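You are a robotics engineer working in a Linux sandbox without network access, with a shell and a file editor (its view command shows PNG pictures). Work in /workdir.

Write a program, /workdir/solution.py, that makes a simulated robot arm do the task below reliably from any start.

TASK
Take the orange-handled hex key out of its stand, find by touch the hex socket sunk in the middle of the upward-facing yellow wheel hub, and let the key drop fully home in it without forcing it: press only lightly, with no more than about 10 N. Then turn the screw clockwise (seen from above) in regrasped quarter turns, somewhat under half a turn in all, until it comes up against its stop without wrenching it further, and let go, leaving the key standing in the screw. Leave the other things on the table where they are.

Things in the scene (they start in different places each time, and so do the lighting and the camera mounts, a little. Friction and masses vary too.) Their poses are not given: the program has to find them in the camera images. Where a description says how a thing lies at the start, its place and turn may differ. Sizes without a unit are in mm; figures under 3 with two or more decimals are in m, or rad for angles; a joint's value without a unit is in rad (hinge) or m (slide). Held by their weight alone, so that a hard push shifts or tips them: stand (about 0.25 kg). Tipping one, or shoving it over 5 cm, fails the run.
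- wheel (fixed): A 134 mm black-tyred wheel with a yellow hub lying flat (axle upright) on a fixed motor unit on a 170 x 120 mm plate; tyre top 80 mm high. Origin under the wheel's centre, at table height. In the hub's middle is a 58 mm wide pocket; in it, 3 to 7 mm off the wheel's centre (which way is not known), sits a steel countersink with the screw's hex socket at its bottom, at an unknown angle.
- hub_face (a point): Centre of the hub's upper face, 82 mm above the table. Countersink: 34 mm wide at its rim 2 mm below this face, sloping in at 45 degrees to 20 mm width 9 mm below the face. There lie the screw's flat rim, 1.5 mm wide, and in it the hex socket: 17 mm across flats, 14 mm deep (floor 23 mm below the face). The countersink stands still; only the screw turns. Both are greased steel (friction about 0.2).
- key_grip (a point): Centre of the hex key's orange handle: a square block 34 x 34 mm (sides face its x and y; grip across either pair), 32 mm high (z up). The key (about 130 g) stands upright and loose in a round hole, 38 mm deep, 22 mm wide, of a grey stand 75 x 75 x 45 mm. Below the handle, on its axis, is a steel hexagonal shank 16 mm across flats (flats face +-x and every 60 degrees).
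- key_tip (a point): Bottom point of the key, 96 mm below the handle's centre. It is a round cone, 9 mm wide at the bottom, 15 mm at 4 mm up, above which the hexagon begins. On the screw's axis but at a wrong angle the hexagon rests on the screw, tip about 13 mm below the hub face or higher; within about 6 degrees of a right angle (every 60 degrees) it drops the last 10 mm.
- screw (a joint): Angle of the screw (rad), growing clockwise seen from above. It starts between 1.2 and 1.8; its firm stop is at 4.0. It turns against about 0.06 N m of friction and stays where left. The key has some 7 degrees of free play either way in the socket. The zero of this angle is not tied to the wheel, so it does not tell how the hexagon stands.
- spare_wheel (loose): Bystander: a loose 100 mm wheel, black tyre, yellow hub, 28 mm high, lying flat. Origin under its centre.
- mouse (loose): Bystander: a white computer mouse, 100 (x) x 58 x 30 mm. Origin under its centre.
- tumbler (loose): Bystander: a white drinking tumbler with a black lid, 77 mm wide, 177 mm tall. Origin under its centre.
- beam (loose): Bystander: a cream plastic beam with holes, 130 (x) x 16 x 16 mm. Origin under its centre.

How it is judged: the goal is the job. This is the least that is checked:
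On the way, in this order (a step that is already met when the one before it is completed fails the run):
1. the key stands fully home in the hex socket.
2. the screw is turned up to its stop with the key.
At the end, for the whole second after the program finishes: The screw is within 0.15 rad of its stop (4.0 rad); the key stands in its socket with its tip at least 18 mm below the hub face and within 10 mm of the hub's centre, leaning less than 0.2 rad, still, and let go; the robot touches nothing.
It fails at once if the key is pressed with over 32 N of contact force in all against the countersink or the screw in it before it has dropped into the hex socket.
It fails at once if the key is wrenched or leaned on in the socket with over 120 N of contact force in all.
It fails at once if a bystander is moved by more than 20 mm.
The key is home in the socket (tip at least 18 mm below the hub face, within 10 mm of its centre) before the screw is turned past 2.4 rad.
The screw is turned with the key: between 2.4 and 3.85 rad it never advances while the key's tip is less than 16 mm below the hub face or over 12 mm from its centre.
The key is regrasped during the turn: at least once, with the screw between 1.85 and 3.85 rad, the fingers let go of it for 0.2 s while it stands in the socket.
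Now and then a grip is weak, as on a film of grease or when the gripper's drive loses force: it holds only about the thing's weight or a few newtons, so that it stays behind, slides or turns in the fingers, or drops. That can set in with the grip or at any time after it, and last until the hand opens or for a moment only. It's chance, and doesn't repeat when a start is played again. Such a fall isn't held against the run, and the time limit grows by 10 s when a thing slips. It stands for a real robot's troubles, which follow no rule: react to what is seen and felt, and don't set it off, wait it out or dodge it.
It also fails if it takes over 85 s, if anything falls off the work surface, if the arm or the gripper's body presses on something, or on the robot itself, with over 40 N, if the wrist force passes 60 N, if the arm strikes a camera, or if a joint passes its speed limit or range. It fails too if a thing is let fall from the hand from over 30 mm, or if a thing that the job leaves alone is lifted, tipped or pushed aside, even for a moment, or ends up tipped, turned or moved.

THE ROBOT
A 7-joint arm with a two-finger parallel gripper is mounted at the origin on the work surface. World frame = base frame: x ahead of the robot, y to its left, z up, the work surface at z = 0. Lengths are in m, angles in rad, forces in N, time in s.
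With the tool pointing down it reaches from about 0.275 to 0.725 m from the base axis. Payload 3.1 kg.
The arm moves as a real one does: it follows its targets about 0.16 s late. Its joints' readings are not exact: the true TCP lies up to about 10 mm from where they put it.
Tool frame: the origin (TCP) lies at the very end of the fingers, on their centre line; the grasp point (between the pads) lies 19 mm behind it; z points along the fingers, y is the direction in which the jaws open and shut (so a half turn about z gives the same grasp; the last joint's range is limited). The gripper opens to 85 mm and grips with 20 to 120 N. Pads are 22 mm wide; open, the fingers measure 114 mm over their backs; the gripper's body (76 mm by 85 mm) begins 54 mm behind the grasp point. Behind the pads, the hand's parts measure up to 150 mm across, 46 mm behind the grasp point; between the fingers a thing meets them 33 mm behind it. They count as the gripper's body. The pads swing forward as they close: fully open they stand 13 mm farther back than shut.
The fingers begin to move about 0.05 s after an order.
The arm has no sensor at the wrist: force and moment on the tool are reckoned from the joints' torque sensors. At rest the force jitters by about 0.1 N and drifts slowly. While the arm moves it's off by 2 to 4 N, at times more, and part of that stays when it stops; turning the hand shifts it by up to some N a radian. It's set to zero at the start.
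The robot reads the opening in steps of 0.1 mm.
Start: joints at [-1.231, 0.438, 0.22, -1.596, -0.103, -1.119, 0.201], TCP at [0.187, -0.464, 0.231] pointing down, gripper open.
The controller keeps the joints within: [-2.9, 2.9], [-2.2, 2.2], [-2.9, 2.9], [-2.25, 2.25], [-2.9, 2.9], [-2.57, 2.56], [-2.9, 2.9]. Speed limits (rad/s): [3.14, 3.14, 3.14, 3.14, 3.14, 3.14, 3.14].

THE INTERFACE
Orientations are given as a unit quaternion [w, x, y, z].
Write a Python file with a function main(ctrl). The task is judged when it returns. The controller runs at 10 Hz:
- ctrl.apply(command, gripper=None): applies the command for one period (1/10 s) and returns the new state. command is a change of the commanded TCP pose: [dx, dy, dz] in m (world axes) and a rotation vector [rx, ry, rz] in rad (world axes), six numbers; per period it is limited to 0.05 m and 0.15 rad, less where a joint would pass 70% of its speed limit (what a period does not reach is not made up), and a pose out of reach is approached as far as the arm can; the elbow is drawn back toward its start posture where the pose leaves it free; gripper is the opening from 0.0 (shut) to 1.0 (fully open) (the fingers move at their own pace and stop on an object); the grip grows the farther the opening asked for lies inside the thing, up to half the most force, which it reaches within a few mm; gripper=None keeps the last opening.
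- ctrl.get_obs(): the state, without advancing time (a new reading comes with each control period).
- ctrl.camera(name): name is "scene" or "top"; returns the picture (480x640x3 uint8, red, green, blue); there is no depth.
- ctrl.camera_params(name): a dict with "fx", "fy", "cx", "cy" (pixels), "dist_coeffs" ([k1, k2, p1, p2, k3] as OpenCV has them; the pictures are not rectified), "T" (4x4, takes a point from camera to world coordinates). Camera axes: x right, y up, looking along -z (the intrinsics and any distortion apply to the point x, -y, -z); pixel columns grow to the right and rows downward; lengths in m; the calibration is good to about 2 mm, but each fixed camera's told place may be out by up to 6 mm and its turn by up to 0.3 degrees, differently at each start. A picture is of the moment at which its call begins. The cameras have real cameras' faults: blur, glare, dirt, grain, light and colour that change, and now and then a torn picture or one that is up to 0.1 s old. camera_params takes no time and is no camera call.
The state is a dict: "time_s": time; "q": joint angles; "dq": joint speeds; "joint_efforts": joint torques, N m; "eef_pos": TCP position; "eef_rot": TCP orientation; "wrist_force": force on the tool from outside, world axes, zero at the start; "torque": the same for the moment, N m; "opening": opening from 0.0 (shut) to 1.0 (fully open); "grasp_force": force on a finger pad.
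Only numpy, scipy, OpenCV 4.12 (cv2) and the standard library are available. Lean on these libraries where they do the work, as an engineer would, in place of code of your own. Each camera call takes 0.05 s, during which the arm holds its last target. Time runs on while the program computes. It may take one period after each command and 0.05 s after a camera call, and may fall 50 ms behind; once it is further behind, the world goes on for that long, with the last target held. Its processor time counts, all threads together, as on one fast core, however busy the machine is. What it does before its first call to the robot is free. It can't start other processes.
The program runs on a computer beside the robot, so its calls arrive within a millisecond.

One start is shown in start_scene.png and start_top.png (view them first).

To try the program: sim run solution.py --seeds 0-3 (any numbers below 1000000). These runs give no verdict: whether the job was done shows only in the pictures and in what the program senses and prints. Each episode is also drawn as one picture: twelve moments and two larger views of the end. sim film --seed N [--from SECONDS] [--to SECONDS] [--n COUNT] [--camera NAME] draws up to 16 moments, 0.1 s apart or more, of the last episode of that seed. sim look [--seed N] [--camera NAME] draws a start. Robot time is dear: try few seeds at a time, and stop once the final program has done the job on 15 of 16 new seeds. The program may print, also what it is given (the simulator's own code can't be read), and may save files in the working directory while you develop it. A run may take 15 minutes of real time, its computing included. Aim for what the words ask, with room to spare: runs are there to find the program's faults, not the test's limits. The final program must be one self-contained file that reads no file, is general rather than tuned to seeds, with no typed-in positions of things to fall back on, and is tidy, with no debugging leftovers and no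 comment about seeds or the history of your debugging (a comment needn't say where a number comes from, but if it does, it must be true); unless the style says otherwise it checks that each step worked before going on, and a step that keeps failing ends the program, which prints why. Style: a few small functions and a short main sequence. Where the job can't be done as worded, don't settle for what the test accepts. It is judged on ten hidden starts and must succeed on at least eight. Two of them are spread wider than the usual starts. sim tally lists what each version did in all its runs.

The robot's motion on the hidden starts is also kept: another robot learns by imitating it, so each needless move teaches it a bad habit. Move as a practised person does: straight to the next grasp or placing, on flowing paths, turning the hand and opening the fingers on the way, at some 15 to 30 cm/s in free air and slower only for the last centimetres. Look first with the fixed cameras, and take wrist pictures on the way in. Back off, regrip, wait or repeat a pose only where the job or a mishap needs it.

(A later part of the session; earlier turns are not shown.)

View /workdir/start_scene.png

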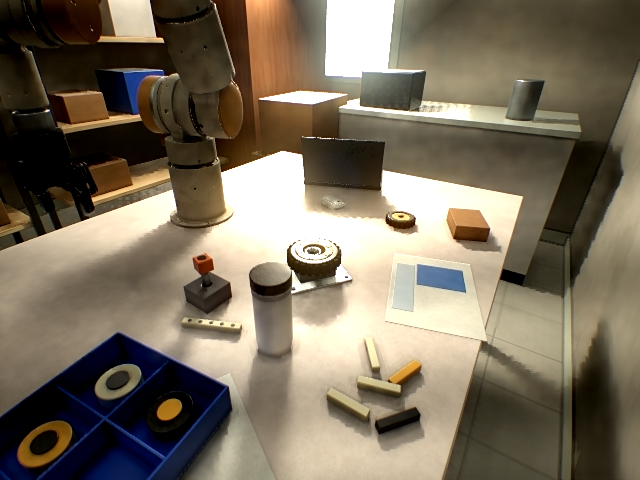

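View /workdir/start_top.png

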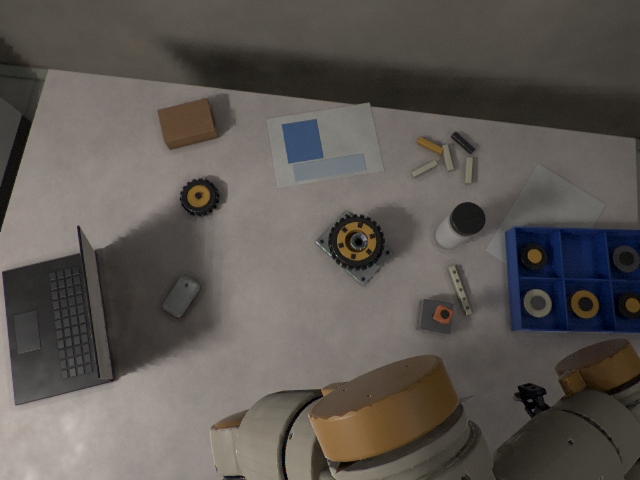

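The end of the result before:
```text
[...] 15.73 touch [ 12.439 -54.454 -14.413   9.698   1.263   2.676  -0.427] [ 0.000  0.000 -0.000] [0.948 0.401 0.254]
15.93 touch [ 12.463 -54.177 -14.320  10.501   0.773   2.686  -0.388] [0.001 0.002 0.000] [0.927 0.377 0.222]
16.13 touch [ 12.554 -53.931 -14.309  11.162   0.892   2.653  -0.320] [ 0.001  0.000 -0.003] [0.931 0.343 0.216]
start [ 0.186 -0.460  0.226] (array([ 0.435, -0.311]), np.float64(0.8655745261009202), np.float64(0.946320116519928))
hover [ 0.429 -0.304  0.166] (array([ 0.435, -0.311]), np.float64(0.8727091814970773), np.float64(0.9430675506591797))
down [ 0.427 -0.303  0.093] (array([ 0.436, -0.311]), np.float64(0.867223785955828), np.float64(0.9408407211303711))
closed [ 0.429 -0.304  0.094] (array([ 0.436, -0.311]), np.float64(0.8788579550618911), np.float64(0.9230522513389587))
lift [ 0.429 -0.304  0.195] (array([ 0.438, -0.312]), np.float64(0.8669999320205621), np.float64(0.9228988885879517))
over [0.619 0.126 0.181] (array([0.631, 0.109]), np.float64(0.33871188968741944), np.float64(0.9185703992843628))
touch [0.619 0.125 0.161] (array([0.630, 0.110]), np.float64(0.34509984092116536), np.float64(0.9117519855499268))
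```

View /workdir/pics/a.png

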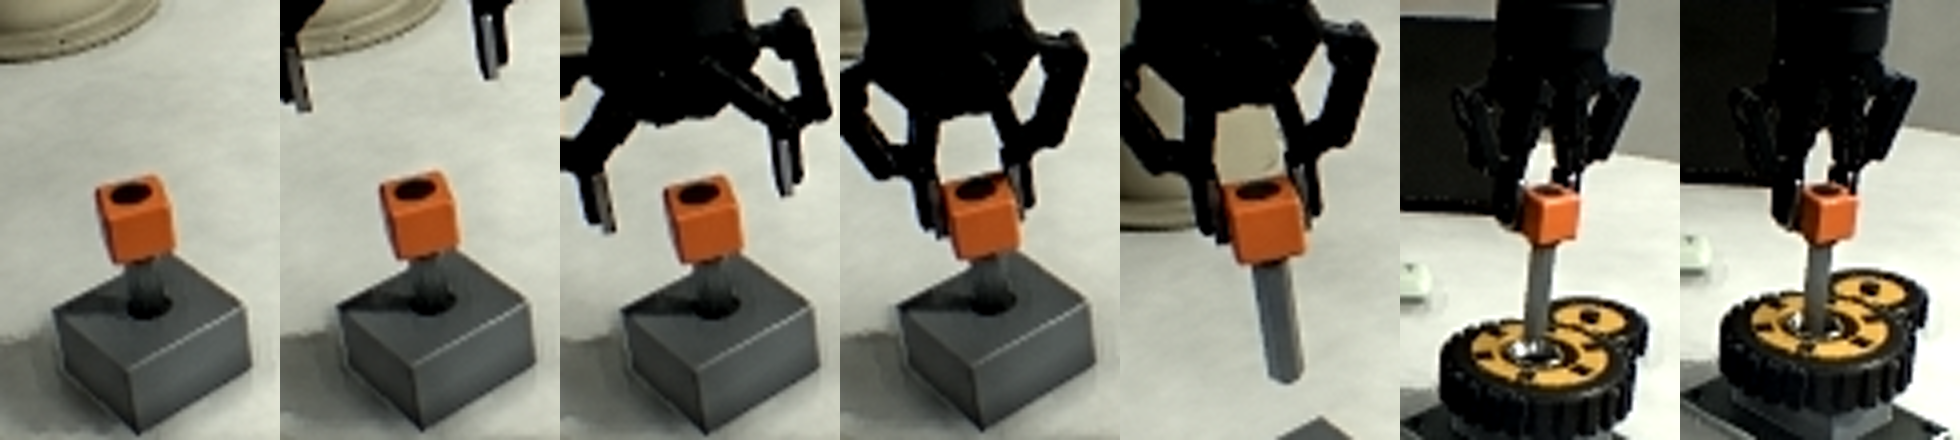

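```bash
cd /workdir; cat > ctl.py <<'E'

START = (0.187, -0.464, 0.231)
DT = 0.1
GRASP_Z = HANDLE_Z - 0.019
TIP_DROP = GRASP_Z - 0.007
LEVER = 0.27
SHUT, CLEAR = 0.30, 0.85
QUARTER = np.pi / 2


class Arm:
    def __init__(self, ctrl):
        self.ctrl = ctrl
        self.obs = ctrl.get_obs()
        self.pos = np.array(START)
        across = Rotation.from_quat(self.obs["eef_rot"], scalar_first=True).apply([1, 0, 0])
        self.yaw = np.arctan2(across[1], across[0])
        self.offset = 0.0
        self.tare()

    def step(self, move=(0, 0, 0), turn=0.0, grip=None):
        self.obs = self.ctrl.apply([*move, 0, 0, turn], grip)
        self.pos = self.pos + move
        self.yaw += turn

    def wrench(self):
        return np.r_[self.obs["wrist_force"], self.obs["torque"]]

    def tare(self):
        self.zero = self.wrench()

    def feel(self):
        w = self.wrench() - self.zero
        return np.array([-w[4], w[3]]) / LEVER, w[2], w[5]

    def depth(self):
        return HUB_Z + TIP_DROP - self.obs["eef_pos"][2]

    def heading(self):
        return np.array([np.cos(self.yaw), np.sin(self.yaw)])

    def glide(self, points, yaw, grip=None):
        legs = np.diff([self.pos, *points], axis=0)
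        spans = np.maximum(0.45 + np.linalg.norm(legs, axis=1) / 0.3, 0)
        turn = yaw - self.yaw
        spans[0] = max(spans[0], abs(turn) * 1.15)
        begins = np.r_[0, np.cumsum(spans - 0.4)[:-1]]
        times = np.arange(0, begins[-1] + spans[-1] + DT, DT)
        s = np.clip((times[:, None] - begins) / spans, 0, 1)
        for share in np.diff(s * s * (3 - 2 * s), axis=0):
            self.step(share @ legs, share[0] * turn, grip)

    def hold(self, n, grip=None):
        for _ in range(n):
            self.step(grip=grip)

    def comply(self, turn, press, sink=0.0035, extra=(0, 0)):
        side, down, _ = self.feel()
        size = np.linalg.norm(side)
        give = side * max(0, 1 - 0.3 / (size + 1e-9)) * 0.0009 * DT
        before = self.heading()
        self.offset += np.sign(turn) * min(1, abs(turn) / 0.02) * 1.5 * (before[1] * give[0] - before[0] * give[1])
        after = np.array([np.cos(self.yaw + turn), np.sin(self.yaw + turn)])
        dz = np.interp(down - press, [-press + 1.5, -1.5, 1.5, 6], [-sink, -0.0003, 0.0003, 0.004]) * DT
        self.step([*(give + extra + (before - after) * self.offset), dz], turn)


def main(ctrl):
    view = View(ctrl.camera("top"), ctrl.camera_params("top"))
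    ctrl.snap("start")
    hub, q, socket, q2 = find_socket(view)
    key, key_yaw, *_ = find_key(view)[0]
    ctrl.note(hub=hub, socket=socket, key=key, key_yaw=key_yaw)
    arm = Arm(ctrl)
    ctrl.arm = arm
    low = np.arctan2(socket[1], socket[0]) - 0.95
    yaw = low + (key_yaw - low) % QUARTER
    ctrl.tag = "reach"
    arm.glide([[*key, 0.18], [*key, GRASP_Z]], yaw, CLEAR)
    ctrl.tag = "close"
    arm.hold(2); ctrl.snap("open")
    arm.hold(6, SHUT); ctrl.snap("closed")
    ctrl.tag = "carry"
    high = HUB_Z + TIP_DROP + 0.03
    arm.glide([[*key, high], [*socket, high], [*socket, HUB_Z + TIP_DROP + 0.005]], yaw)
    ctrl.tag = "hover"
    arm.hold(2); ctrl.snap("hover")
    ws = []
    for i in range(6):
        arm.step([0, 0, -0.00035]); ws.append(arm.wrench())
    arm.zero = np.mean(ws[2:], axis=0)
    ctrl.tag = "seat"
    stuck = 0
    for i in range(120):
        arm.comply(0, 5)
        side, down, _ = arm.feel()
        stuck = stuck + 1 if down > 3 and np.linalg.norm(side) < 1 else 0
        if stuck > 8 or arm.depth() > 0.019: break
    ctrl.tag = "search"
    y0 = arm.yaw
    for i in range(200):
        side, down, _ = arm.feel()
        if arm.depth() > 0.019 and down > 3: break
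        if arm.yaw - y0 > 2.2: print("not found"); return
        arm.comply(0.03 if down > 2.5 and arm.depth() < 0.018 else 0, 5)
    print("home", arm.depth(), arm.yaw - y0, arm.offset)
    ctrl.snap("home")
    ctrl.tag = "turn1"
    n = 30
    s = np.linspace(0, 1, n + 1)
    for d in np.diff(s * s * (3 - 2 * s)):
        arm.comply(-d * QUARTER, 3, 0.001)
    for i in range(3): arm.comply(0, 3, 0.001)
    ctrl.tag = "regrasp"
    arm.hold(2, CLEAR)
    arm.glide([arm.pos + [*(arm.heading() * arm.offset), 0]], arm.yaw + QUARTER)
    print("offset", arm.offset)
    arm.offset = 0
    arm.hold(1); arm.tare(); ctrl.snap("regrasp")
    arm.hold(5, SHUT)
    ctrl.tag = "turn2"
    for i in range(10): arm.comply(-0.05, 3, 0.001)
    base = arm.feel()[2]
    for i in range(70):
        arm.comply(-0.015, 3, 0.001)
        if arm.feel()[2] - base > 0.2: break
    ctrl.tag = "stop"
    arm.step(turn=0.04)
    arm.hold(3)
    arm.hold(3, CLEAR)
    ctrl.tag = "leave"
    arm.glide([arm.pos + [0, 0, 0.07]], arm.yaw)
    ctrl.snap("end")
E
cat > wrap.py <<'E'

import pickle as _pk
_main = main
class _Ctl:
    def __init__(s, c): s.c=c; s.log=[]; s.pics={}; s.notes={}; s.tag=''; s.arm=None
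    def __getattr__(s, n): return getattr(s.c, n)
    def apply(s, cmd, g=None):
        import sys
        o=s.c.apply(cmd,g); f=sys._getframe(1); a=f.f_locals.get('self'); names=[]
        while f and f.f_code.co_name!='main': names.append(f.f_code.co_name); f=f.f_back
        s.log.append(dict(o,tag=s.tag or '/'.join(names[::-1][:-1]),cmd=np.array(cmd),g=g,pos=a.pos+cmd[:3],yaw=a.yaw+cmd[5],zero=a.zero.copy(),offset=np.copy(a.offset)))
        return o
    def camera(s,n):
        p=s.c.camera(n); s.pics['%s@%.2f'%(n,s.c.get_obs()['time_s'])]=(p,s.c.get_obs()); return p
    def snap(s,t): s.pics[t]=(s.c.camera('scene'),s.c.get_obs())
    def note(s,**k): s.notes.update(k)
def main(ctrl):
    c=_Ctl(ctrl)
    try: _main(c)
    finally:
        P={n:ctrl.camera_params(n) for n in('top','scene')}
        name='data/r_%d.pkl'%int(abs(P['top']['T'][0][3])*1e7)
        _pk.dump((c.log,c.pics,P,c.notes),open(name,'wb')); print(name)
E
cat > show.py <<'E'
import pickle,sys,numpy as np
log,pics,P,notes=pickle.load(open(sys.argv[1],'rb'))
t0=float(sys.argv[2]) if len(sys.argv)>2 else 0; t1=float(sys.argv[3]) if len(sys.argv)>3 else 999; k=int(sys.argv[4]) if len(sys.argv)>4 else 1
f=lambda v,n=1:' '.join(('%%6.%df'%n)%x for x in np.ravel(v))
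for o in log[::k]:
    if t0<=o['time_s']<=t1:
        w=np.r_[o['wrist_force'],o['torque']]-o['zero']
        print('%.1f %-7s'%(o['time_s'],o['tag'][:22]),f(o['eef_pos']*1e3),'|e',f((o['eef_pos']-o['pos'])*1e3),'|y %.2f'%o['yaw'],'F',f(w[:3]),'S',f([-w[4]/.27,w[3]/.27]),'Tz %.2f'%w[5],'r',f(o['offset']*1e3),'%.1f %.0f'%(o['opening']*85,o['grasp_force']))
E
cat perc.py ctl.py wrap.py > dev.py; sim run dev.py --seeds 1; python3 show.py data/r_2465333.pkl 2.5
```

```text
seed 1: ran (24.69 s, 0.14 s of it while the program computed)
  peaks (forces smoothed over 0.04 s; joint_speed as a share of its limit): {'wrist_N': 18.35, 'joint_speed': 0.22}
  printed:
    not found
    data/r_2465333.pkl
seed 1 drawn, picture: /workdir/pics/film_4_1.png
1 run
2.6 close    427.2 -299.0   84.2 |e   -0.8    0.8    0.2 |y -0.65 F    1.8    3.6   -0.6 S    0.1    0.5 Tz 0.30 r    0.0 52.0 0
2.7 close    427.8 -299.3   84.3 |e   -0.3    0.5    0.3 |y -0.65 F    1.6    3.2   -0.4 S    0.1    0.5 Tz 0.29 r    0.0 36.7 0
2.8 close    428.0 -299.4   84.5 |e   -0.0    0.3    0.5 |y -0.65 F    0.5    4.0    4.6 S   -0.5    0.6 Tz 0.26 r    0.0 33.0 60
2.9 close    428.1 -299.5   84.4 |e    0.1    0.2    0.4 |y -0.65 F    1.0    2.6    0.8 S    0.1    0.6 Tz 0.26 r    0.0 32.9 61
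3.0 close    428.0 -299.4   84.2 |e   -0.1    0.3    0.2 |y -0.65 F    0.2    2.4    0.3 S   -0.6   -0.1 Tz 0.22 r    0.0 33.7 11
3.1 carry    428.1 -299.3   84.2 |e    0.1    0.4   -4.3 |y -0.65 F    0.5    2.8   -0.7 S   -0.6   -0.2 Tz 0.26 r    0.0 33.8 3
3.2 carry    428.8 -298.8   84.9 |e    0.7    0.9  -15.5 |y -0.65 F    2.1    2.0   -1.5 S   -0.1   -0.2 Tz 0.26 r    0.0 33.8 3
3.3 carry    426.2 -297.8   91.7 |e   -1.8    1.9  -25.5 |y -0.65 F    0.9    3.0   -3.6 S   -0.2    0.6 Tz 0.24 r    0.0 32.9 60
3.4 carry    427.0 -298.9  107.9 |e   -1.0    0.8  -28.6 |y -0.65 F    1.4    1.6   -1.2 S    0.1    0.1 Tz 0.24 r    0.0 32.9 60
3.5 carry    428.7 -297.6  126.0 |e   -0.7   -1.0  -29.8 |y -0.65 F    2.2    3.0   -3.2 S   -0.1    0.8 Tz 0.32 r    0.0 32.9 60
3.6 carry    430.1 -295.9  144.9 |e   -3.2   -8.1  -27.7 |y -0.65 F    2.5    2.1   -2.1 S    0.1    0.5 Tz 0.26 r    0.0 32.9 60
3.7 carry    430.9 -293.1  162.7 |e   -8.6  -19.1  -21.8 |y -0.65 F    1.5    1.6   -1.6 S   -0.3    0.1 Tz 0.31 r    0.0 32.9 60
3.8 carry    435.9 -282.7  177.0 |e  -11.7  -27.0  -12.0 |y -0.65 F    1.2    1.7   -0.4 S   -0.0    0.1 Tz 0.25 r    0.0 32.9 60
3.9 carry    443.8 -265.9  185.3 |e  -13.6  -32.4   -3.7 |y -0.65 F    1.8    2.0   -0.6 S    0.1    0.1 Tz 0.28 r    0.0 32.9 60
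4.0 carry    454.7 -246.3  189.2 |e  -14.0  -38.1    0.2 |y -0.65 F    2.0    2.3   -1.7 S    0.0    0.4 Tz 0.31 r    0.0 32.9 60
4.1 carry    466.2 -223.1  190.6 |e  -14.8  -42.8    1.6 |y -0.65 F    1.6    2.9   -1.1 S    0.1    0.3 Tz 0.29 r    0.0 32.9 60
4.2 carry    477.7 -195.8  190.3 |e  -16.6  -45.4    1.3 |y -0.65 F    2.1    2.2   -1.1 S    0.2    0.1 Tz 0.27 r    0.0 32.9 60
4.3 carry    488.6 -165.5  190.2 |e  -19.5  -46.2    1.2 |y -0.65 F    0.8    2.8   -2.6 S   -0.2    0.6 Tz 0.20 r    0.0 32.9 60
4.4 carry    501.7 -135.1  192.0 |e  -20.5  -47.6    3.0 |y -0.65 F    2.4    1.7   -0.6 S    0.2    0.2 Tz 0.28 r    0.0 32.9 60
4.5 carry    516.0 -103.9  192.6 |e  -20.3  -48.3    3.6 |y -0.65 F    2.0    2.4   -1.5 S    0.0    0.5 Tz 0.28 r    0.0 32.9 60
4.6 carry    529.9  -72.1  192.4 |e  -20.3  -47.7    3.4 |y -0.65 F    2.2    2.0   -0.7 S    0.2    0.2 Tz 0.27 r    0.0 32.9 60
4.7 carry    543.7  -40.6  192.3 |e  -19.8  -46.2    3.3 |y -0.65 F    2.6    2.7   -1.2 S    0.2    0.4 Tz 0.30 r    0.0 32.9 60
4.8 carry    557.1   -9.8  192.3 |e  -18.9  -43.7    3.3 |y -0.65 F    2.7    2.1   -0.7 S    0.3    0.2 Tz 0.30 r    0.0 32.9 60
4.9 carry    569.8   19.4  192.2 |e  -17.6  -40.1    3.2 |y -0.65 F    3.4    2.1   -0.8 S    0.4    0.3 Tz 0.32 r    0.0 32.9 60
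5.0 carry    581.5   46.5  192.0 |e  -15.9  -35.5    3.0 |y -0.65 F    2.0    3.9   -1.1 S    0.2    0.6 Tz 0.34 r    0.0 32.9 60
5.1 carry    592.1   70.9  191.8 |e  -13.7  -30.0    4.6 |y -0.65 F    3.2    3.5   -0.4 S    0.4    0.5 Tz 0.38 r    0.0 32.9 60
5.2 carry    601.3   91.9  190.5 |e  -10.9  -23.4    8.7 |y -0.65 F    1.8    3.2   -1.3 S    0.2    0.7 Tz 0.24 r    0.0 32.9 60
5.3 carry    608.6  108.8  186.8 |e   -7.8  -15.9   11.8 |y -0.65 F    2.1    2.5   -0.7 S    0.4    0.5 Tz 0.24 r    0.0 32.9 60
5.4 carry    613.7  120.5  180.5 |e   -4.3   -7.9   12.0 |y -0.65 F    2.0    2.5   -0.2 S    0.4    0.4 Tz 0.20 r    0.0 32.9 60
5.5 carry    615.3  126.1  172.9 |e   -2.7   -2.4    8.4 |y -0.65 F    3.5    3.0   -1.6 S    0.4    0.6 Tz 0.33 r    0.0 32.9 60
5.6 carry    615.2  128.6  167.1 |e   -2.8    0.1    3.1 |y -0.65 F    1.3    2.3   -1.7 S    0.2    0.3 Tz 0.19 r    0.0 32.9 60
5.7 hover    616.5  129.7  165.1 |e   -1.5    1.2    1.1 |y -0.65 F    1.6    2.8   -0.7 S    0.3    0.3 Tz 0.23 r    0.0 32.9 60
5.8 hover    617.7  128.4  165.1 |e   -0.3   -0.1    1.1 |y -0.65 F    1.9    2.1   -0.9 S    0.2    0.2 Tz 0.24 r    0.0 32.9 60
6.0 hover    618.4  128.2  164.9 |e    0.4   -0.3    1.3 |y -0.65 F    0.5    2.8   -0.9 S    0.1    0.3 Tz 0.18 r    0.0 32.9 60
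6.1 hover    618.6  128.0  164.5 |e    0.6   -0.5    1.2 |y -0.65 F    1.5    2.9   -1.0 S    0.2    0.4 Tz 0.26 r    0.0 32.9 60
6.2 hover    618.7  127.9  164.1 |e    0.7   -0.6    1.2 |y -0.65 F    0.9    2.8   -1.3 S    0.0    0.4 Tz 0.22 r    0.0 32.9 60
6.3 hover    618.4  128.4  163.6 |e    0.4   -0.1    1.0 |y -0.65 F    0.4    3.3   -1.5 S   -0.0    0.5 Tz 0.19 r    0.0 32.9 60
6.4 hover    618.3  128.6  163.2 |e    0.3    0.1    0.9 |y -0.65 F    0.2    3.0   -1.1 S    0.0    0.4 Tz 0.17 r    0.0 32.9 60
6.5 hover    618.3  128.7  162.8 |e    0.3    0.2    0.9 |y -0.65 F    1.2    2.9   -1.4 S    0.0    0.5 Tz 0.24 r    0.0 32.9 60
6.6 seat     618.3  128.8  162.4 |e    0.3    0.3    0.8 |y -0.65 F    1.0    0.1   -0.0 S    0.1    0.1 Tz 0.08 r    0.0 32.9 60
6.7 seat     618.2  128.8  162.0 |e    0.2    0.3    0.8 |y -0.65 F    1.0    0.3    0.5 S    0.2   -0.0 Tz 0.08 r    0.0 32.9 60
6.8 seat     618.2  128.9  161.7 |e    0.2    0.4    0.8 |y -0.65 F    1.3    0.1    0.3 S    0.2   -0.1 Tz 0.10 r    0.0 32.9 60
6.9 seat     618.2  128.9  161.3 |e    0.2    0.4    0.8 |y -0.65 F    1.2    0.3    0.3 S    0.2   -0.1 Tz 0.10 r    0.0 32.9 60
7.0 seat     618.2  128.9  161.0 |e    0.2    0.4    0.8 |y -0.65 F    2.0    0.5    0.5 S    0.3   -0.1 Tz 0.17 r    0.0 32.9 60
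7.1 seat     618.2  128.9  160.6 |e    0.2    0.4    0.8 |y -0.65 F    1.9   -0.1    0.4 S    0.3   -0.1 Tz 0.13 r    0.0 32.9 60
7.2 seat     618.2  128.9  160.3 |e    0.2    0.4    0.8 |y -0.65 F    1.4   -0.2    0.4 S    0.2   -0.1 Tz 0.10 r    0.0 32.9 60
7.3 seat     618.2  128.9  159.9 |e    0.2    0.4    0.8 |y -0.65 F    1.3   -0.4    0.5 S    0.3   -0.2 Tz 0.08 r    0.0 32.9 60
7.4 seat     618.2  128.9  159.6 |e    0.2    0.4    0.8 |y -0.65 F    1.2   -0.7    0.7 S    0.2   -0.3 Tz 0.03 r    0.0 32.9 60
7.5 seat     618.2  128.9  159.2 |e    0.2    0.4    0.8 |y -0.65 F    0.7   -0.3    0.7 S    0.2   -0.3 Tz 0.04 r    0.0 32.9 60
7.6 seat     618.2  128.9  158.9 |e    0.2    0.4    0.8 |y -0.65 F    0.9   -0.3    0.8 S    0.3   -0.2 Tz 0.04 r    0.0 32.9 60
7.7 seat     618.2  128.9  158.5 |e    0.2    0.4    0.8 |y -0.65 F    1.3   -0.3    0.6 S    0.3   -0.2 Tz 0.10 r    0.0 32.9 60
7.8 seat     618.2  128.9  158.2 |e    0.2    0.4    0.8 |y -0.65 F    1.6   -0.4    1.1 S    0.4   -0.4 Tz 0.11 r    0.0 32.9 60
7.9 seat     618.2  128.8  157.8 |e    0.2    0.4    0.8 |y -0.65 F    1.7   -0.6    0.9 S    0.4   -0.3 Tz 0.09 r    0.0 32.9 60
8.0 seat     618.2  128.9  157.5 |e    0.2    0.4    0.8 |y -0.65 F    2.1   -0.9    1.4 S    0.5   -0.4 Tz 0.10 r    0.0 32.9 60
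8.1 seat     618.2  128.9  157.1 |e    0.1    0.4    0.8 |y -0.65 F    1.8   -0.7    1.5 S    0.4   -0.5 Tz 0.08 r    0.0 32.9 60
8.2 seat     618.3  128.8  156.7 |e    0.2    0.4    0.8 |y -0.65 F    2.0   -0.4    1.4 S    0.4   -0.4 Tz 0.11 r    0.0 32.9 60
8.3 seat     618.3  128.8  156.4 |e    0.2    0.4    0.8 |y -0.65 F    1.5   -0.6    1.8 S    0.4   -0.5 Tz 0.07 r    0.0 32.9 60
8.4 seat     618.3  128.8  156.1 |e    0.2    0.5    0.9 |y -0.65 F    1.2   -0.5    2.9 S    0.1   -0.3 Tz 0.06 r    0.0 32.9 60
8.5 seat     618.3  129.1  155.9 |e    0.2    0.7    0.7 |y -0.65 F    1.0    0.1    3.1 S   -0.1    0.2 Tz 0.08 r    0.0 32.9 60
8.6 seat     618.3  129.2  155.6 |e    0.1    0.8    0.5 |y -0.65 F    0.5    0.6    3.6 S   -0.4    0.7 Tz 0.06 r    0.0 32.9 60
8.7 seat     618.3  129.2  155.5 |e    0.2    0.8    0.5 |y -0.65 F    0.0    0.9    4.2 S   -0.6    1.0 Tz 0.06 r    0.0 32.9 61
8.8 seat     618.3  129.2  155.5 |e    0.2    0.7    0.5 |y -0.65 F   -0.1    1.4    4.7 S   -0.8    1.2 Tz 0.06 r    0.0 32.9 61
8.9 seat     618.3  129.2  155.5 |e    0.3    0.6    0.4 |y -0.65 F   -0.2    1.4    5.2 S   -0.7    1.4 Tz 0.07 r    0.0 32.9 61
9.0 seat     618.3  129.2  155.4 |e    0.3    0.5    0.4 |y -0.65 F   -0.2    1.7    5.0 S   -0.7    1.6 Tz 0.06 r    0.0 32.9 61
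9.1 seat     618.3  129.2  155.4 |e    0.3    0.4    0.4 |y -0.65 F    0.0    1.6    4.9 S   -0.6    1.6 Tz 0.07 r    0.0 32.9 61
9.2 seat     618.2  129.3  155.3 |e    0.3    0.4    0.3 |y -0.65 F    0.1    1.5    5.1 S   -0.5    1.5 Tz 0.06 r    0.0 32.9 61
9.3 seat     618.1  129.3  155.3 |e    0.3    0.3    0.3 |y -0.65 F    0.1    1.9    4.7 S   -0.4    1.6 Tz 0.06 r    0.0 32.9 61
9.4 seat     618.1  129.3  155.3 |e    0.3    0.2    0.3 |y -0.65 F    0.2    1.6    4.4 S   -0.4    1.4 Tz 0.07 r    0.0 32.9 61
9.5 seat     618.0  129.4  155.3 |e    0.3    0.2    0.3 |y -0.65 F    0.4    1.3    4.1 S   -0.3    1.3 Tz 0.07 r    0.0 32.9 61
9.6 seat     618.0  129.4  155.2 |e    0.2    0.1    0.2 |y -0.65 F    0.5    1.3    4.0 S   -0.2    1.1 Tz 0.07 r    0.0 32.9 61
9.7 seat     618.0  129.4  155.2 |e    0.2    0.1    0.3 |y -0.65 F    0.7    1.1    3.9 S   -0.2    0.8 Tz 0.08 r    0.0 32.9 61
9.8 seat     617.9  129.5  155.2 |e    0.2    0.1    0.3 |y -0.65 F    0.4    0.8    3.7 S   -0.2    0.6 Tz 0.06 r    0.0 32.9 61
9.9 seat     617.9  129.6  155.1 |e    0.1    0.1    0.2 |y -0.65 F    0.4    0.7    3.4 S   -0.2    0.5 Tz 0.06 r    0.0 32.9 61
10.0 seat     617.9  129.6  155.2 |e    0.1    0.1    0.3 |y -0.65 F    0.1    0.4    2.9 S   -0.2    0.5 Tz 0.04 r    0.0 32.9 61
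10.1 seat     617.8  129.6  155.1 |e    0.1    0.1    0.4 |y -0.65 F    0.4    0.4    2.9 S   -0.1    0.4 Tz 0.03 r    0.0 32.9 61
10.2 seat     617.8  129.7  155.0 |e    0.1    0.2    0.4 |y -0.65 F    0.6    0.4    2.9 S   -0.4    0.3 Tz 0.08 r    0.0 32.9 61
10.3 seat     617.9  129.8  154.9 |e    0.2    0.3    0.4 |y -0.65 F    0.6    0.2    2.8 S   -0.5    0.5 Tz 0.06 r    0.0 32.9 61
10.4 seat     617.9  130.0  154.8 |e    0.2    0.4    0.5 |y -0.65 F    0.4    0.2    3.1 S   -0.5    0.6 Tz 0.05 r    0.0 32.9 61
10.5 seat     617.9  130.0  154.7 |e    0.2    0.5    0.5 |y -0.65 F    0.5    0.6    3.6 S   -0.5    0.6 Tz 0.08 r    0.0 32.9 61
10.6 seat     617.9  130.1  154.6 |e    0.3    0.5    0.4 |y -0.65 F    0.5    0.8    3.6 S   -0.5    0.8 Tz 0.08 r    0.0 32.9 61
10.7 seat     617.9  130.1  154.6 |e    0.3    0.5    0.4 |y -0.65 F    0.6    0.9    3.6 S   -0.6    0.9 Tz 0.10 r    0.0 32.9 61
10.8 seat     617.8  130.2  154.5 |e    0.3    0.5    0.4 |y -0.65 F    0.8    0.8    3.9 S   -0.5    1.0 Tz 0.09 r    0.0 32.9 61
10.9 seat     617.8  130.2  154.5 |e    0.3    0.4    0.3 |y -0.65 F    1.1    1.1    3.8 S   -0.4    1.0 Tz 0.12 r    0.0 32.9 61
11.0 seat     617.8  130.2  154.4 |e    0.3    0.4    0.3 |y -0.65 F    1.3    1.1    3.6 S   -0.3    1.1 Tz 0.13 r    0.0 32.9 61
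11.1 seat     617.7  130.3  154.4 |e    0.2    0.4    0.3 |y -0.65 F    1.2    1.1    3.4 S   -0.3    1.2 Tz 0.13 r    0.0 32.9 61
11.2 seat     617.6  130.3  154.3 |e    0.2    0.3    0.3 |y -0.65 F    1.3    1.1    3.4 S   -0.2    1.2 Tz 0.13 r    0.0 32.9 61
11.3 seat     617.6  130.3  154.3 |e    0.1    0.3    0.3 |y -0.65 F    1.3    0.6    3.2 S   -0.3    1.2 Tz 0.11 r    0.0 32.9 61
11.4 seat     617.6  130.3  154.3 |e    0.2    0.2    0.4 |y -0.65 F    1.2    0.6    2.7 S   -0.7    0.9 Tz 0.11 r    0.0 32.9 61
11.5 seat     617.6  130.3  154.3 |e    0.2    0.1    0.5 |y -0.65 F    1.2    0.3    3.1 S   -0.6    0.8 Tz 0.11 r    0.0 32.9 61
11.6 seat     617.6  130.4  154.2 |e    0.3    0.2    0.6 |y -0.65 F    1.1    0.2    3.1 S   -0.7    0.6 Tz 0.12 r    0.0 32.9 61
11.7 seat     617.7  130.6  154.1 |e    0.4    0.3    0.5 |y -0.65 F    0.8    0.1    2.7 S   -0.9    0.8 Tz 0.09 r    0.0 32.9 61
11.8 seat     617.7  130.7  154.0 |e    0.5    0.3    0.6 |y -0.65 F    0.6    0.1    2.6 S   -1.0    0.9 Tz 0.07 r    0.0 32.9 61
11.9 seat     617.8  130.7  154.0 |e    0.6    0.3    0.8 |y -0.65 F    0.8   -0.1    2.6 S   -1.1    0.8 Tz 0.07 r    0.0 32.9 61
12.0 seat     617.8  130.9  153.9 |e    0.7    0.4    0.8 |y -0.65 F    0.6   -0.3    2.8 S   -1.2    0.9 Tz 0.05 r    0.0 32.9 61
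12.1 seat     617.9  131.0  153.8 |e    0.9    0.5    0.9 |y -0.65 F    0.4   -0.4    3.2 S   -1.2    0.8 Tz 0.04 r    0.0 32.9 61
12.2 seat     617.9  131.1  153.8 |e    1.0    0.5    1.0 |y -0.65 F    0.3   -0.2    3.0 S   -1.5    0.9 Tz 0.06 r    0.0 32.9 61
12.3 seat     618.0  131.2  153.7 |e    1.2    0.5    1.0 |y -0.65 F    0.0   -0.2    3.3 S   -1.5    0.8 Tz 0.04 r    0.0 32.9 61
12.4 seat     618.0  131.2  153.7 |e    1.4    0.5    1.1 |y -0.65 F   -0.1   -0.5    3.0 S   -1.7    0.7 Tz 0.03 r    0.0 32.9 61
12.5 seat     618.0  131.3  153.7 |e    1.4    0.5    1.1 |y -0.65 F   -0.1    0.1    5.2 S   -1.4    0.9 Tz 0.04 r    0.0 32.9 61
12.6 seat     617.9  131.4  153.6 |e    1.4    0.6    1.0 |y -0.65 F    0.1    0.9    8.4 S   -0.8    1.0 Tz 0.07 r    0.0 32.9 61
12.7 seat     617.8  131.5  153.5 |e    1.4    0.6    0.7 |y -0.65 F    0.0    1.1    9.8 S   -0.6    1.0 Tz 0.06 r    0.0 32.9 61
12.8 seat     617.7  131.5  153.5 |e    1.4    0.5    0.5 |y -0.65 F    0.1    1.0    9.4 S   -0.5    0.9 Tz 0.06 r    0.0 32.9 61
12.9 seat     617.7  131.5  153.5 |e    1.4    0.5    0.2 |y -0.65 F    0.4    0.7    9.1 S   -0.3    0.7 Tz 0.05 r    0.0 32.9 61
13.0 seat     617.6  131.5  153.5 |e    1.3    0.5   -0.1 |y -0.65 F    0.6    0.5    9.0 S   -0.2    0.5 Tz 0.06 r    0.0 32.9 61
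13.1 seat     617.6  131.6  153.5 |e    1.3    0.5   -0.3 |y -0.65 F    0.7    0.4    8.7 S   -0.2    0.5 Tz 0.07 r    0.0 32.9 61
13.2 seat     617.6  131.6  153.4 |e    1.3    0.5   -0.6 |y -0.65 F    0.5    0.1    8.7 S   -0.1    0.3 Tz 0.06 r    0.0 32.9 61
13.3 seat     617.6  131.6  153.5 |e    1.3    0.5   -0.8 |y -0.65 F    0.7    0.2    8.8 S   -0.0    0.2 Tz 0.06 r    0.0 32.9 61
13.4 seat     617.5  131.6  153.4 |e    1.3    0.5   -1.0 |y -0.65 F    0.8    0.1    8.8 S    0.1    0.1 Tz 0.06 r    0.0 32.9 61
13.5 seat     617.5  131.6  153.4 |e    1.2    0.5   -1.2 |y -0.65 F    0.9    0.1    8.8 S    0.2    0.0 Tz 0.07 r    0.0 32.9 61
13.6 seat     617.5  131.6  153.4 |e    1.2    0.5   -1.4 |y -0.65 F    1.1   -0.1    8.8 S    0.1   -0.0 Tz 0.07 r    0.0 32.9 61
13.7 seat     617.5  131.7  153.4 |e    1.2    0.5   -1.7 |y -0.65 F    1.1    0.0    8.6 S    0.1   -0.1 Tz 0.09 r    0.0 32.9 61
13.8 search   617.5  131.6  153.4 |e    1.2    0.5   -1.9 |y -0.62 F    1.3    0.0    7.9 S   -0.1   -0.1 Tz 0.10 r    0.0 32.9 61
13.9 search   617.3  131.5  153.4 |e    1.0    0.4   -2.1 |y -0.59 F   -0.4   -0.6    7.2 S   -1.1   -0.7 Tz 0.03 r    0.0 32.9 61
14.0 search   617.1  133.0  153.0 |e    0.8    2.0   -2.5 |y -0.56 F    2.0   -2.7    6.8 S    0.1   -2.2 Tz 0.08 r    0.1 32.9 61
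14.1 search   615.1  135.5  151.0 |e   -1.1    4.6   -4.6 |y -0.53 F    1.1    1.1    0.2 S   -0.3   -0.0 Tz 0.15 r    0.3 32.9 60
14.2 search   615.4  134.1  152.3 |e   -0.9    3.2   -3.0 |y -0.53 F    2.7    0.6    0.0 S    0.3    0.1 Tz 0.23 r    0.3 32.9 60
14.3 search   616.3  132.5  154.1 |e    0.1    1.6   -0.8 |y -0.53 F    0.8    0.6    0.2 S    0.1   -0.0 Tz 0.10 r    0.3 32.9 60
14.4 search   616.5  131.7  154.6 |e    0.3    0.9    0.1 |y -0.53 F    0.6    0.0   -0.4 S   -0.1    0.0 Tz 0.07 r    0.3 32.9 60
14.5 search   616.3  131.8  154.5 |e    0.1    0.9    0.3 |y -0.53 F    0.6    0.4   -0.5 S   -0.1    0.2 Tz 0.08 r    0.3 32.9 60
14.6 search   616.4  131.7  154.6 |e    0.2    0.9    0.7 |y -0.53 F    0.9    0.7   -0.6 S    0.0    0.2 Tz 0.10 r    0.3 32.9 60
14.7 search   616.3  131.7  154.5 |e    0.1    0.9    1.0 |y -0.53 F    0.9    0.6   -0.7 S   -0.0    0.2 Tz 0.13 r    0.3 32.9 60
14.8 search   616.4  131.7  154.6 |e    0.2    0.8    1.4 |y -0.53 F    1.1    0.7   -0.5 S    0.1    0.2 Tz 0.13 r    0.3 32.9 60
14.9 search   616.5  130.4  154.6 |e    0.2   -0.5    1.9 |y -0.53 F    0.9    1.2   -0.6 S   -0.0    0.2 Tz 0.13 r    0.3 32.9 60
15.0 search   616.4  129.3  154.7 |e    0.2   -1.6    2.2 |y -0.53 F    1.1    0.6   -0.0 S    0.1   -0.0 Tz 0.13 r    0.3 32.9 60
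15.1 search   616.9  128.9  154.7 |e    0.7   -2.0    2.6 |y -0.53 F    0.7    0.4    0.8 S   -0.3    0.4 Tz 0.09 r    0.3 32.9 60
15.2 search   617.3  128.8  154.7 |e    1.1   -2.1    3.0 |y -0.53 F   -0.3    0.6    1.7 S   -1.1    0.8 Tz 0.06 r    0.3 32.9 60
15.3 search   617.4  129.3  154.6 |e    1.3   -1.7    3.2 |y -0.53 F   -0.2    0.6    1.9 S   -1.0    0.5 Tz 0.07 r    0.3 32.9 60
15.4 search   616.9  130.2  153.5 |e    0.9   -0.8    2.4 |y -0.53 F   -1.0    0.4    8.2 S   -1.9    0.0 Tz 0.08 r    0.3 32.9 61
15.5 search   616.9  130.3  153.4 |e    1.0   -0.7    2.1 |y -0.50 F   -1.5   -0.5   11.1 S   -2.5   -0.8 Tz 0.06 r    0.4 32.9 62
15.6 search   616.6  130.1  153.2 |e    0.9   -0.8    1.5 |y -0.47 F   -1.9    0.0   14.4 S   -2.4   -0.3 Tz 0.03 r    0.7 32.9 62
15.7 search   615.8  130.5  152.8 |e    0.3   -0.4    0.7 |y -0.44 F   -1.2   -2.1   18.9 S   -1.6   -3.7 Tz 0.07 r    0.8 32.9 63
15.8 search   614.5  132.5  151.2 |e   -0.8    1.9   -1.3 |y -0.41 F   -0.8    0.6    2.6 S   -1.7   -0.1 Tz 0.10 r    1.3 32.9 61
15.9 search   613.1  132.9  150.0 |e   -2.1    2.4   -2.3 |y -0.38 F   -1.2   -0.6    2.9 S   -1.9   -1.1 Tz 0.09 r    1.4 32.9 61
16.0 search   613.1  132.2  149.7 |e   -2.0    1.8   -2.5 |y -0.35 F   -2.6   -1.6    9.0 S   -2.9   -2.3 Tz 0.07 r    1.6 32.9 61
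16.1 search   612.8  131.5  149.7 |e   -2.0    1.4   -2.7 |y -0.32 F   -1.4   -2.3    9.9 S   -2.2   -2.8 Tz 0.07 r    2.0 32.9 61
16.2 search   612.5  131.0  149.8 |e   -2.0    1.2   -3.0 |y -0.29 F   -1.4   -1.6    8.1 S   -2.0   -2.9 Tz 0.11 r    2.4 32.9 61
16.3 search   612.3  130.6  149.8 |e   -2.1    1.2   -3.1 |y -0.26 F   -0.7   -1.2    6.8 S   -1.9   -3.2 Tz 0.19 r    2.8 32.9 61
16.4 search   612.2  130.2  149.9 |e   -2.1    1.1   -3.1 |y -0.23 F   -0.6   -2.4    4.6 S   -1.9   -3.7 Tz 0.15 r    3.3 32.9 61
16.5 search   612.2  129.9  150.3 |e   -1.9    1.2   -2.6 |y -0.20 F   -0.9   -1.5    2.2 S   -2.4   -3.5 Tz 0.22 r    3.8 32.9 61
16.6 search   612.9  129.8  151.5 |e   -0.9    1.4   -1.2 |y -0.20 F   -0.9   -0.3    2.4 S   -2.4   -2.7 Tz 0.24 r    3.8 32.9 61
16.7 search   613.4  129.7  152.2 |e   -0.2    1.5   -0.3 |y -0.20 F   -1.6    0.0    2.5 S   -2.5   -1.9 Tz 0.21 r    3.8 32.9 61
16.8 search   613.5  129.7  152.4 |e    0.1    1.8    0.1 |y -0.17 F   -1.8   -1.1    2.6 S   -2.9   -2.8 Tz 0.17 r    4.1 32.9 61
16.9 search   613.4  129.3  152.4 |e    0.3    1.8    0.3 |y -0.14 F   -1.2   -0.5    2.5 S   -2.6   -2.5 Tz 0.21 r    4.5 32.9 61
17.0 search   613.4  128.4  152.4 |e    0.5    1.2    0.5 |y -0.11 F   -1.6    1.4    2.9 S   -2.7   -0.2 Tz 0.23 r    4.8 32.9 61
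17.1 search   613.2  127.8  152.4 |e    0.5    0.7    0.5 |y -0.08 F   -1.0    1.3    2.7 S   -2.4   -0.9 Tz 0.28 r    4.9 32.9 61
17.2 search   613.1  127.2  152.3 |e    0.6    0.4    0.6 |y -0.05 F   -0.7    2.4    2.8 S   -2.3   -1.4 Tz 0.40 r    5.0 32.9 61
17.3 search   612.8  126.7  152.1 |e    0.6    0.2    0.6 |y -0.02 F   -1.0    0.1    3.8 S   -2.2   -2.3 Tz 0.28 r    5.2 32.9 61
17.4 search   612.7  126.3  152.0 |e    0.6    0.1    0.6 |y 0.01 F   -0.4   -0.3    3.6 S   -2.3   -3.0 Tz 0.31 r    5.5 32.9 61
17.5 search   612.5  125.8  152.0 |e    0.6    0.1    0.5 |y 0.04 F   -0.4   -0.7    4.3 S   -2.1   -3.8 Tz 0.30 r    5.9 32.9 61
17.6 search   612.4  125.3  152.0 |e    0.6    0.1    0.5 |y 0.07 F   -0.1   -0.8    4.5 S   -1.8   -4.5 Tz 0.34 r    6.3 32.9 61
17.7 search   612.3  124.8  152.0 |e    0.7    0.2    0.5 |y 0.10 F   -0.5   -1.0    3.3 S   -1.9   -4.7 Tz 0.31 r    6.9 32.9 61
17.8 search   612.2  124.3  152.0 |e    0.7    0.3    0.6 |y 0.13 F   -0.0    0.2    4.9 S   -1.2   -4.7 Tz 0.44 r    7.4 32.9 61
17.9 search   612.2  123.7  151.9 |e    0.7    0.3    0.6 |y 0.16 F    0.3   -0.2    4.4 S   -1.1   -4.6 Tz 0.40 r    8.0 32.9 61
18.0 search   612.2  123.1  151.9 |e    0.8    0.4    0.6 |y 0.19 F   -0.8   -0.7    3.9 S   -1.1   -4.6 Tz 0.34 r    8.6 32.9 61
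18.1 search   612.1  122.5  151.9 |e    0.8    0.4    0.6 |y 0.22 F    0.2   -0.7    3.8 S   -0.8   -4.7 Tz 0.37 r    9.1 32.9 61
18.2 search   612.0  122.1  151.9 |e    0.7    0.6    0.6 |y 0.25 F    0.7   -1.6    4.9 S   -0.4   -5.0 Tz 0.29 r    9.7 32.9 61
18.3 search   612.1  121.4  151.9 |e    0.7    0.7    0.6 |y 0.28 F    1.0   -1.2    3.6 S   -0.6   -4.6 Tz 0.32 r   10.3 32.9 61
18.4 search   612.0  120.9  151.8 |e    0.6    0.8    0.6 |y 0.31 F    0.1   -0.2    4.6 S   -0.2   -4.5 Tz 0.38 r   10.8 32.9 61
18.5 search   612.1  120.2  151.8 |e    0.5    0.9    0.5 |y 0.34 F   -0.5    0.0    3.6 S   -0.5   -4.4 Tz 0.39 r   11.3 32.9 61
18.6 search   612.1  119.7  151.8 |e    0.6    1.1    0.5 |y 0.37 F    0.5    0.3    3.0 S   -0.5   -4.3 Tz 0.40 r   11.8 32.9 61
18.7 search   612.2  119.1  151.7 |e    0.5    1.2    0.6 |y 0.40 F    0.7    0.4    3.6 S   -0.3   -4.1 Tz 0.39 r   12.3 32.9 61
18.8 search   612.4  118.5  151.7 |e    0.5    1.2    0.6 |y 0.43 F    0.5    0.5    2.9 S   -0.5   -3.9 Tz 0.38 r   12.8 32.9 61
18.9 search   612.5  117.8  151.6 |e    0.5    1.3    0.6 |y 0.46 F   -0.2    0.3    3.7 S   -0.3   -3.8 Tz 0.37 r   13.2 32.9 61
19.0 search   612.6  117.2  151.5 |e    0.5    1.3    0.6 |y 0.49 F    0.4    0.1    3.8 S   -0.1   -3.7 Tz 0.33 r   13.6 32.9 61
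19.1 search   612.7  116.6  151.4 |e    0.4    1.4    0.5 |y 0.52 F    0.3    0.4    3.0 S   -0.4   -3.6 Tz 0.35 r   14.0 32.9 61
19.2 search   612.9  116.0  151.4 |e    0.4    1.5    0.6 |y 0.55 F   -0.4    1.8    3.6 S   -0.3   -3.2 Tz 0.45 r   14.4 32.9 61
19.3 search   613.1  115.4  151.3 |e    0.4    1.5    0.5 |y 0.58 F    0.9    2.0    2.4 S   -0.3   -3.2 Tz 0.42 r   14.7 32.9 61
19.4 search   613.3  114.8  151.3 |e    0.6    1.2    0.7 |y 0.58 F    1.0    2.0    2.1 S   -0.4   -2.8 Tz 0.41 r   14.7 32.9 61
19.5 search   613.2  114.8  151.3 |e    0.6    1.4    0.9 |y 0.58 F   -0.2    0.9    2.8 S   -0.5   -3.6 Tz 0.36 r   14.7 32.9 61
19.6 search   613.2  114.0  151.1 |e    0.4    1.2    0.9 |y 0.61 F   -0.8    4.5    0.5 S   -0.6   -0.2 Tz 0.45 r   15.0 32.9 60
19.7 search   613.3  112.9  151.0 |e    0.4    0.1    1.1 |y 0.61 F   -1.2    5.1    0.5 S    0.0    0.4 Tz 0.48 r   15.0 32.9 60
19.8 search   612.7  111.6  150.8 |e   -0.1   -1.1    1.3 |y 0.61 F   -0.6    4.7   -0.4 S   -0.1    0.3 Tz 0.46 r   15.0 32.9 60
19.9 search   613.1  111.0  151.5 |e    0.3   -1.7    2.4 |y 0.61 F   -0.4    4.6   -0.6 S   -0.2    0.2 Tz 0.43 r   15.0 32.9 60
20.0 search   614.0  112.3  151.9 |e    1.1   -0.4    3.1 |y 0.61 F   -0.0    4.9    0.1 S    0.0    0.4 Tz 0.44 r   15.0 32.9 60
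20.1 search   613.3  112.8  150.4 |e    0.5    0.0    2.0 |y 0.61 F   -0.7    4.6   -0.2 S   -0.4   -0.2 Tz 0.45 r   15.0 32.9 60
20.2 search   613.1  112.5  149.6 |e    0.3   -0.2    1.5 |y 0.61 F   -1.6    4.3    5.1 S   -1.0   -0.2 Tz 0.50 r   15.0 32.9 61
20.3 search   613.2  112.5  149.5 |e    0.2    0.2    1.4 |y 0.64 F   -2.3    3.6    7.5 S   -1.8   -0.9 Tz 0.46 r   15.0 32.9 61
20.4 search   613.5  112.3  149.5 |e    0.3    0.3    1.3 |y 0.67 F   -1.1    3.9    8.2 S   -1.2   -1.3 Tz 0.51 r   14.9 32.9 61
20.5 search   613.7  112.0  149.5 |e    0.4    0.5    1.1 |y 0.70 F   -0.1    1.3    7.0 S    0.3   -3.1 Tz 0.37 r   15.0 32.9 61
20.6 search   613.8  111.8  149.6 |e    0.1    0.9    1.1 |y 0.73 F    0.8    0.2    8.1 S    1.3   -3.9 Tz 0.34 r   15.3 32.9 61
20.7 search   614.1  111.9  149.7 |e   -0.0    1.7    1.1 |y 0.76 F    0.0   -2.8    8.5 S    1.9   -6.7 Tz 0.29 r   15.8 32.9 61
20.8 search   614.6  111.4  149.7 |e   -0.0    2.2    0.9 |y 0.79 F   -0.4   -1.8    7.7 S    1.2   -6.7 Tz 0.36 r   16.6 32.9 61
20.9 search   615.1  110.9  149.7 |e    0.1    2.6    0.8 |y 0.82 F   -0.6   -1.6    5.5 S    0.3   -6.5 Tz 0.35 r   17.3 32.9 61
21.0 search   615.6  110.4  149.7 |e    0.1    3.0    0.7 |y 0.85 F   -0.2   -0.1    5.7 S    0.3   -5.9 Tz 0.41 r   17.9 32.9 61
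21.1 search   616.2  109.9  149.7 |e    0.2    3.3    0.8 |y 0.88 F   -0.9   -0.8    5.2 S    0.1   -5.5 Tz 0.34 r   18.4 32.9 61
21.2 search   616.7  109.4  149.7 |e    0.3    3.6    0.7 |y 0.91 F   -0.2    0.4    3.9 S   -0.4   -5.2 Tz 0.36 r   18.9 32.9 61
21.3 search   617.0  108.9  149.7 |e    0.1    3.9    0.8 |y 0.94 F   -1.5    2.7    3.4 S   -0.1   -4.1 Tz 0.54 r   19.2 32.9 61
21.4 search   617.4  108.3  149.7 |e    0.1    4.1    0.7 |y 0.97 F   -2.1    2.4    5.5 S    0.0   -3.6 Tz 0.49 r   19.5 32.9 61
21.5 search   617.9  107.8  149.6 |e    0.1    4.1    0.7 |y 1.00 F   -2.5    3.2    4.9 S    0.1   -3.2 Tz 0.57 r   19.8 32.9 61
21.6 search   618.4  107.3  149.5 |e    0.1    4.2    0.6 |y 1.03 F   -0.8    2.7    4.6 S    0.2   -3.0 Tz 0.40 r   20.0 32.9 61
21.7 search   618.9  106.8  149.5 |e    0.1    4.3    0.6 |y 1.06 F   -2.7    3.0    4.4 S   -0.0   -2.8 Tz 0.48 r   20.2 32.9 61
21.8 search   619.4  106.4  149.5 |e    0.1    4.4    0.6 |y 1.09 F   -1.0    4.1    4.0 S    0.1   -2.5 Tz 0.45 r   20.4 32.9 61
21.9 search   620.0  106.0  149.5 |e    0.1    4.5    0.6 |y 1.12 F   -3.1    3.6    4.7 S    0.0   -2.2 Tz 0.51 r   20.5 32.9 61
22.0 search   620.5  105.6  149.5 |e    0.0    4.5    0.6 |y 1.15 F   -3.0    3.7    3.2 S   -0.3   -2.4 Tz 0.50 r   20.6 32.9 61
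22.1 search   621.1  105.2  149.5 |e    0.1    4.6    0.6 |y 1.18 F   -2.3    4.4    4.6 S    0.0   -1.8 Tz 0.47 r   20.7 32.9 61
22.2 search   621.7  104.9  149.4 |e    0.0    4.6    0.6 |y 1.21 F   -3.3    4.4    4.5 S   -0.3   -1.7 Tz 0.49 r   20.8 32.9 61
22.3 search   622.2  104.6  149.4 |e    0.0    4.6    0.6 |y 1.24 F   -3.1    4.2    5.3 S   -0.2   -1.4 Tz 0.45 r   20.8 32.9 61
22.4 search   622.7  104.3  149.4 |e   -0.0    4.7    0.6 |y 1.27 F   -3.1    5.1    5.5 S   -0.3   -1.2 Tz 0.47 r   20.9 32.9 61
22.5 search   623.3  104.0  149.3 |e   -0.1    4.7    0.5 |y 1.30 F   -3.6    4.7    5.7 S   -0.4   -1.0 Tz 0.48 r   20.9 32.9 61
22.6 search   623.8  103.7  149.3 |e   -0.1    4.5    0.5 |y 1.33 F   -4.1    6.3    5.5 S   -0.2   -0.3 Tz 0.55 r   20.9 32.9 61
22.7 search   624.2  103.2  149.3 |e   -0.3    4.2    0.4 |y 1.36 F   -3.1    6.8    4.2 S   -0.1    0.4 Tz 0.45 r   20.9 32.9 61
22.8 search   624.7  102.5  149.2 |e   -0.4    3.6    0.3 |y 1.39 F   -2.9    7.5    4.3 S    0.1    1.6 Tz 0.40 r   20.9 32.9 61
22.9 search   625.2  101.3  148.9 |e   -0.6    2.4    0.1 |y 1.42 F   -2.8    8.8    2.8 S    0.4    2.2 Tz 0.42 r   20.8 32.9 61
23.0 search   625.8  100.9  148.8 |e   -0.7    1.9    0.2 |y 1.45 F   -4.1    9.3    2.8 S    0.2    3.2 Tz 0.48 r   20.8 32.9 61
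23.1 search   626.4  100.7  148.9 |e   -0.7    1.5    0.4 |y 1.48 F   -4.3   11.2    3.3 S    0.1    4.1 Tz 0.48 r   20.8 32.9 61
23.2 search   627.0  100.5  148.8 |e   -0.7    1.0    0.4 |y 1.51 F   -3.8   10.7    3.3 S   -0.2    4.3 Tz 0.40 r   20.8 32.9 61
23.3 search   627.6  100.4  148.8 |e   -0.7    0.6    0.4 |y 1.54 F   -3.9   10.0    4.4 S   -0.2    4.5 Tz 0.34 r   20.7 32.9 61
23.4 search   628.3  100.4  148.8 |e   -0.6    0.3    0.4 |y 1.57 F   -4.5    9.6    4.1 S   -0.5    4.2 Tz 0.36 r   20.7 32.9 61
```

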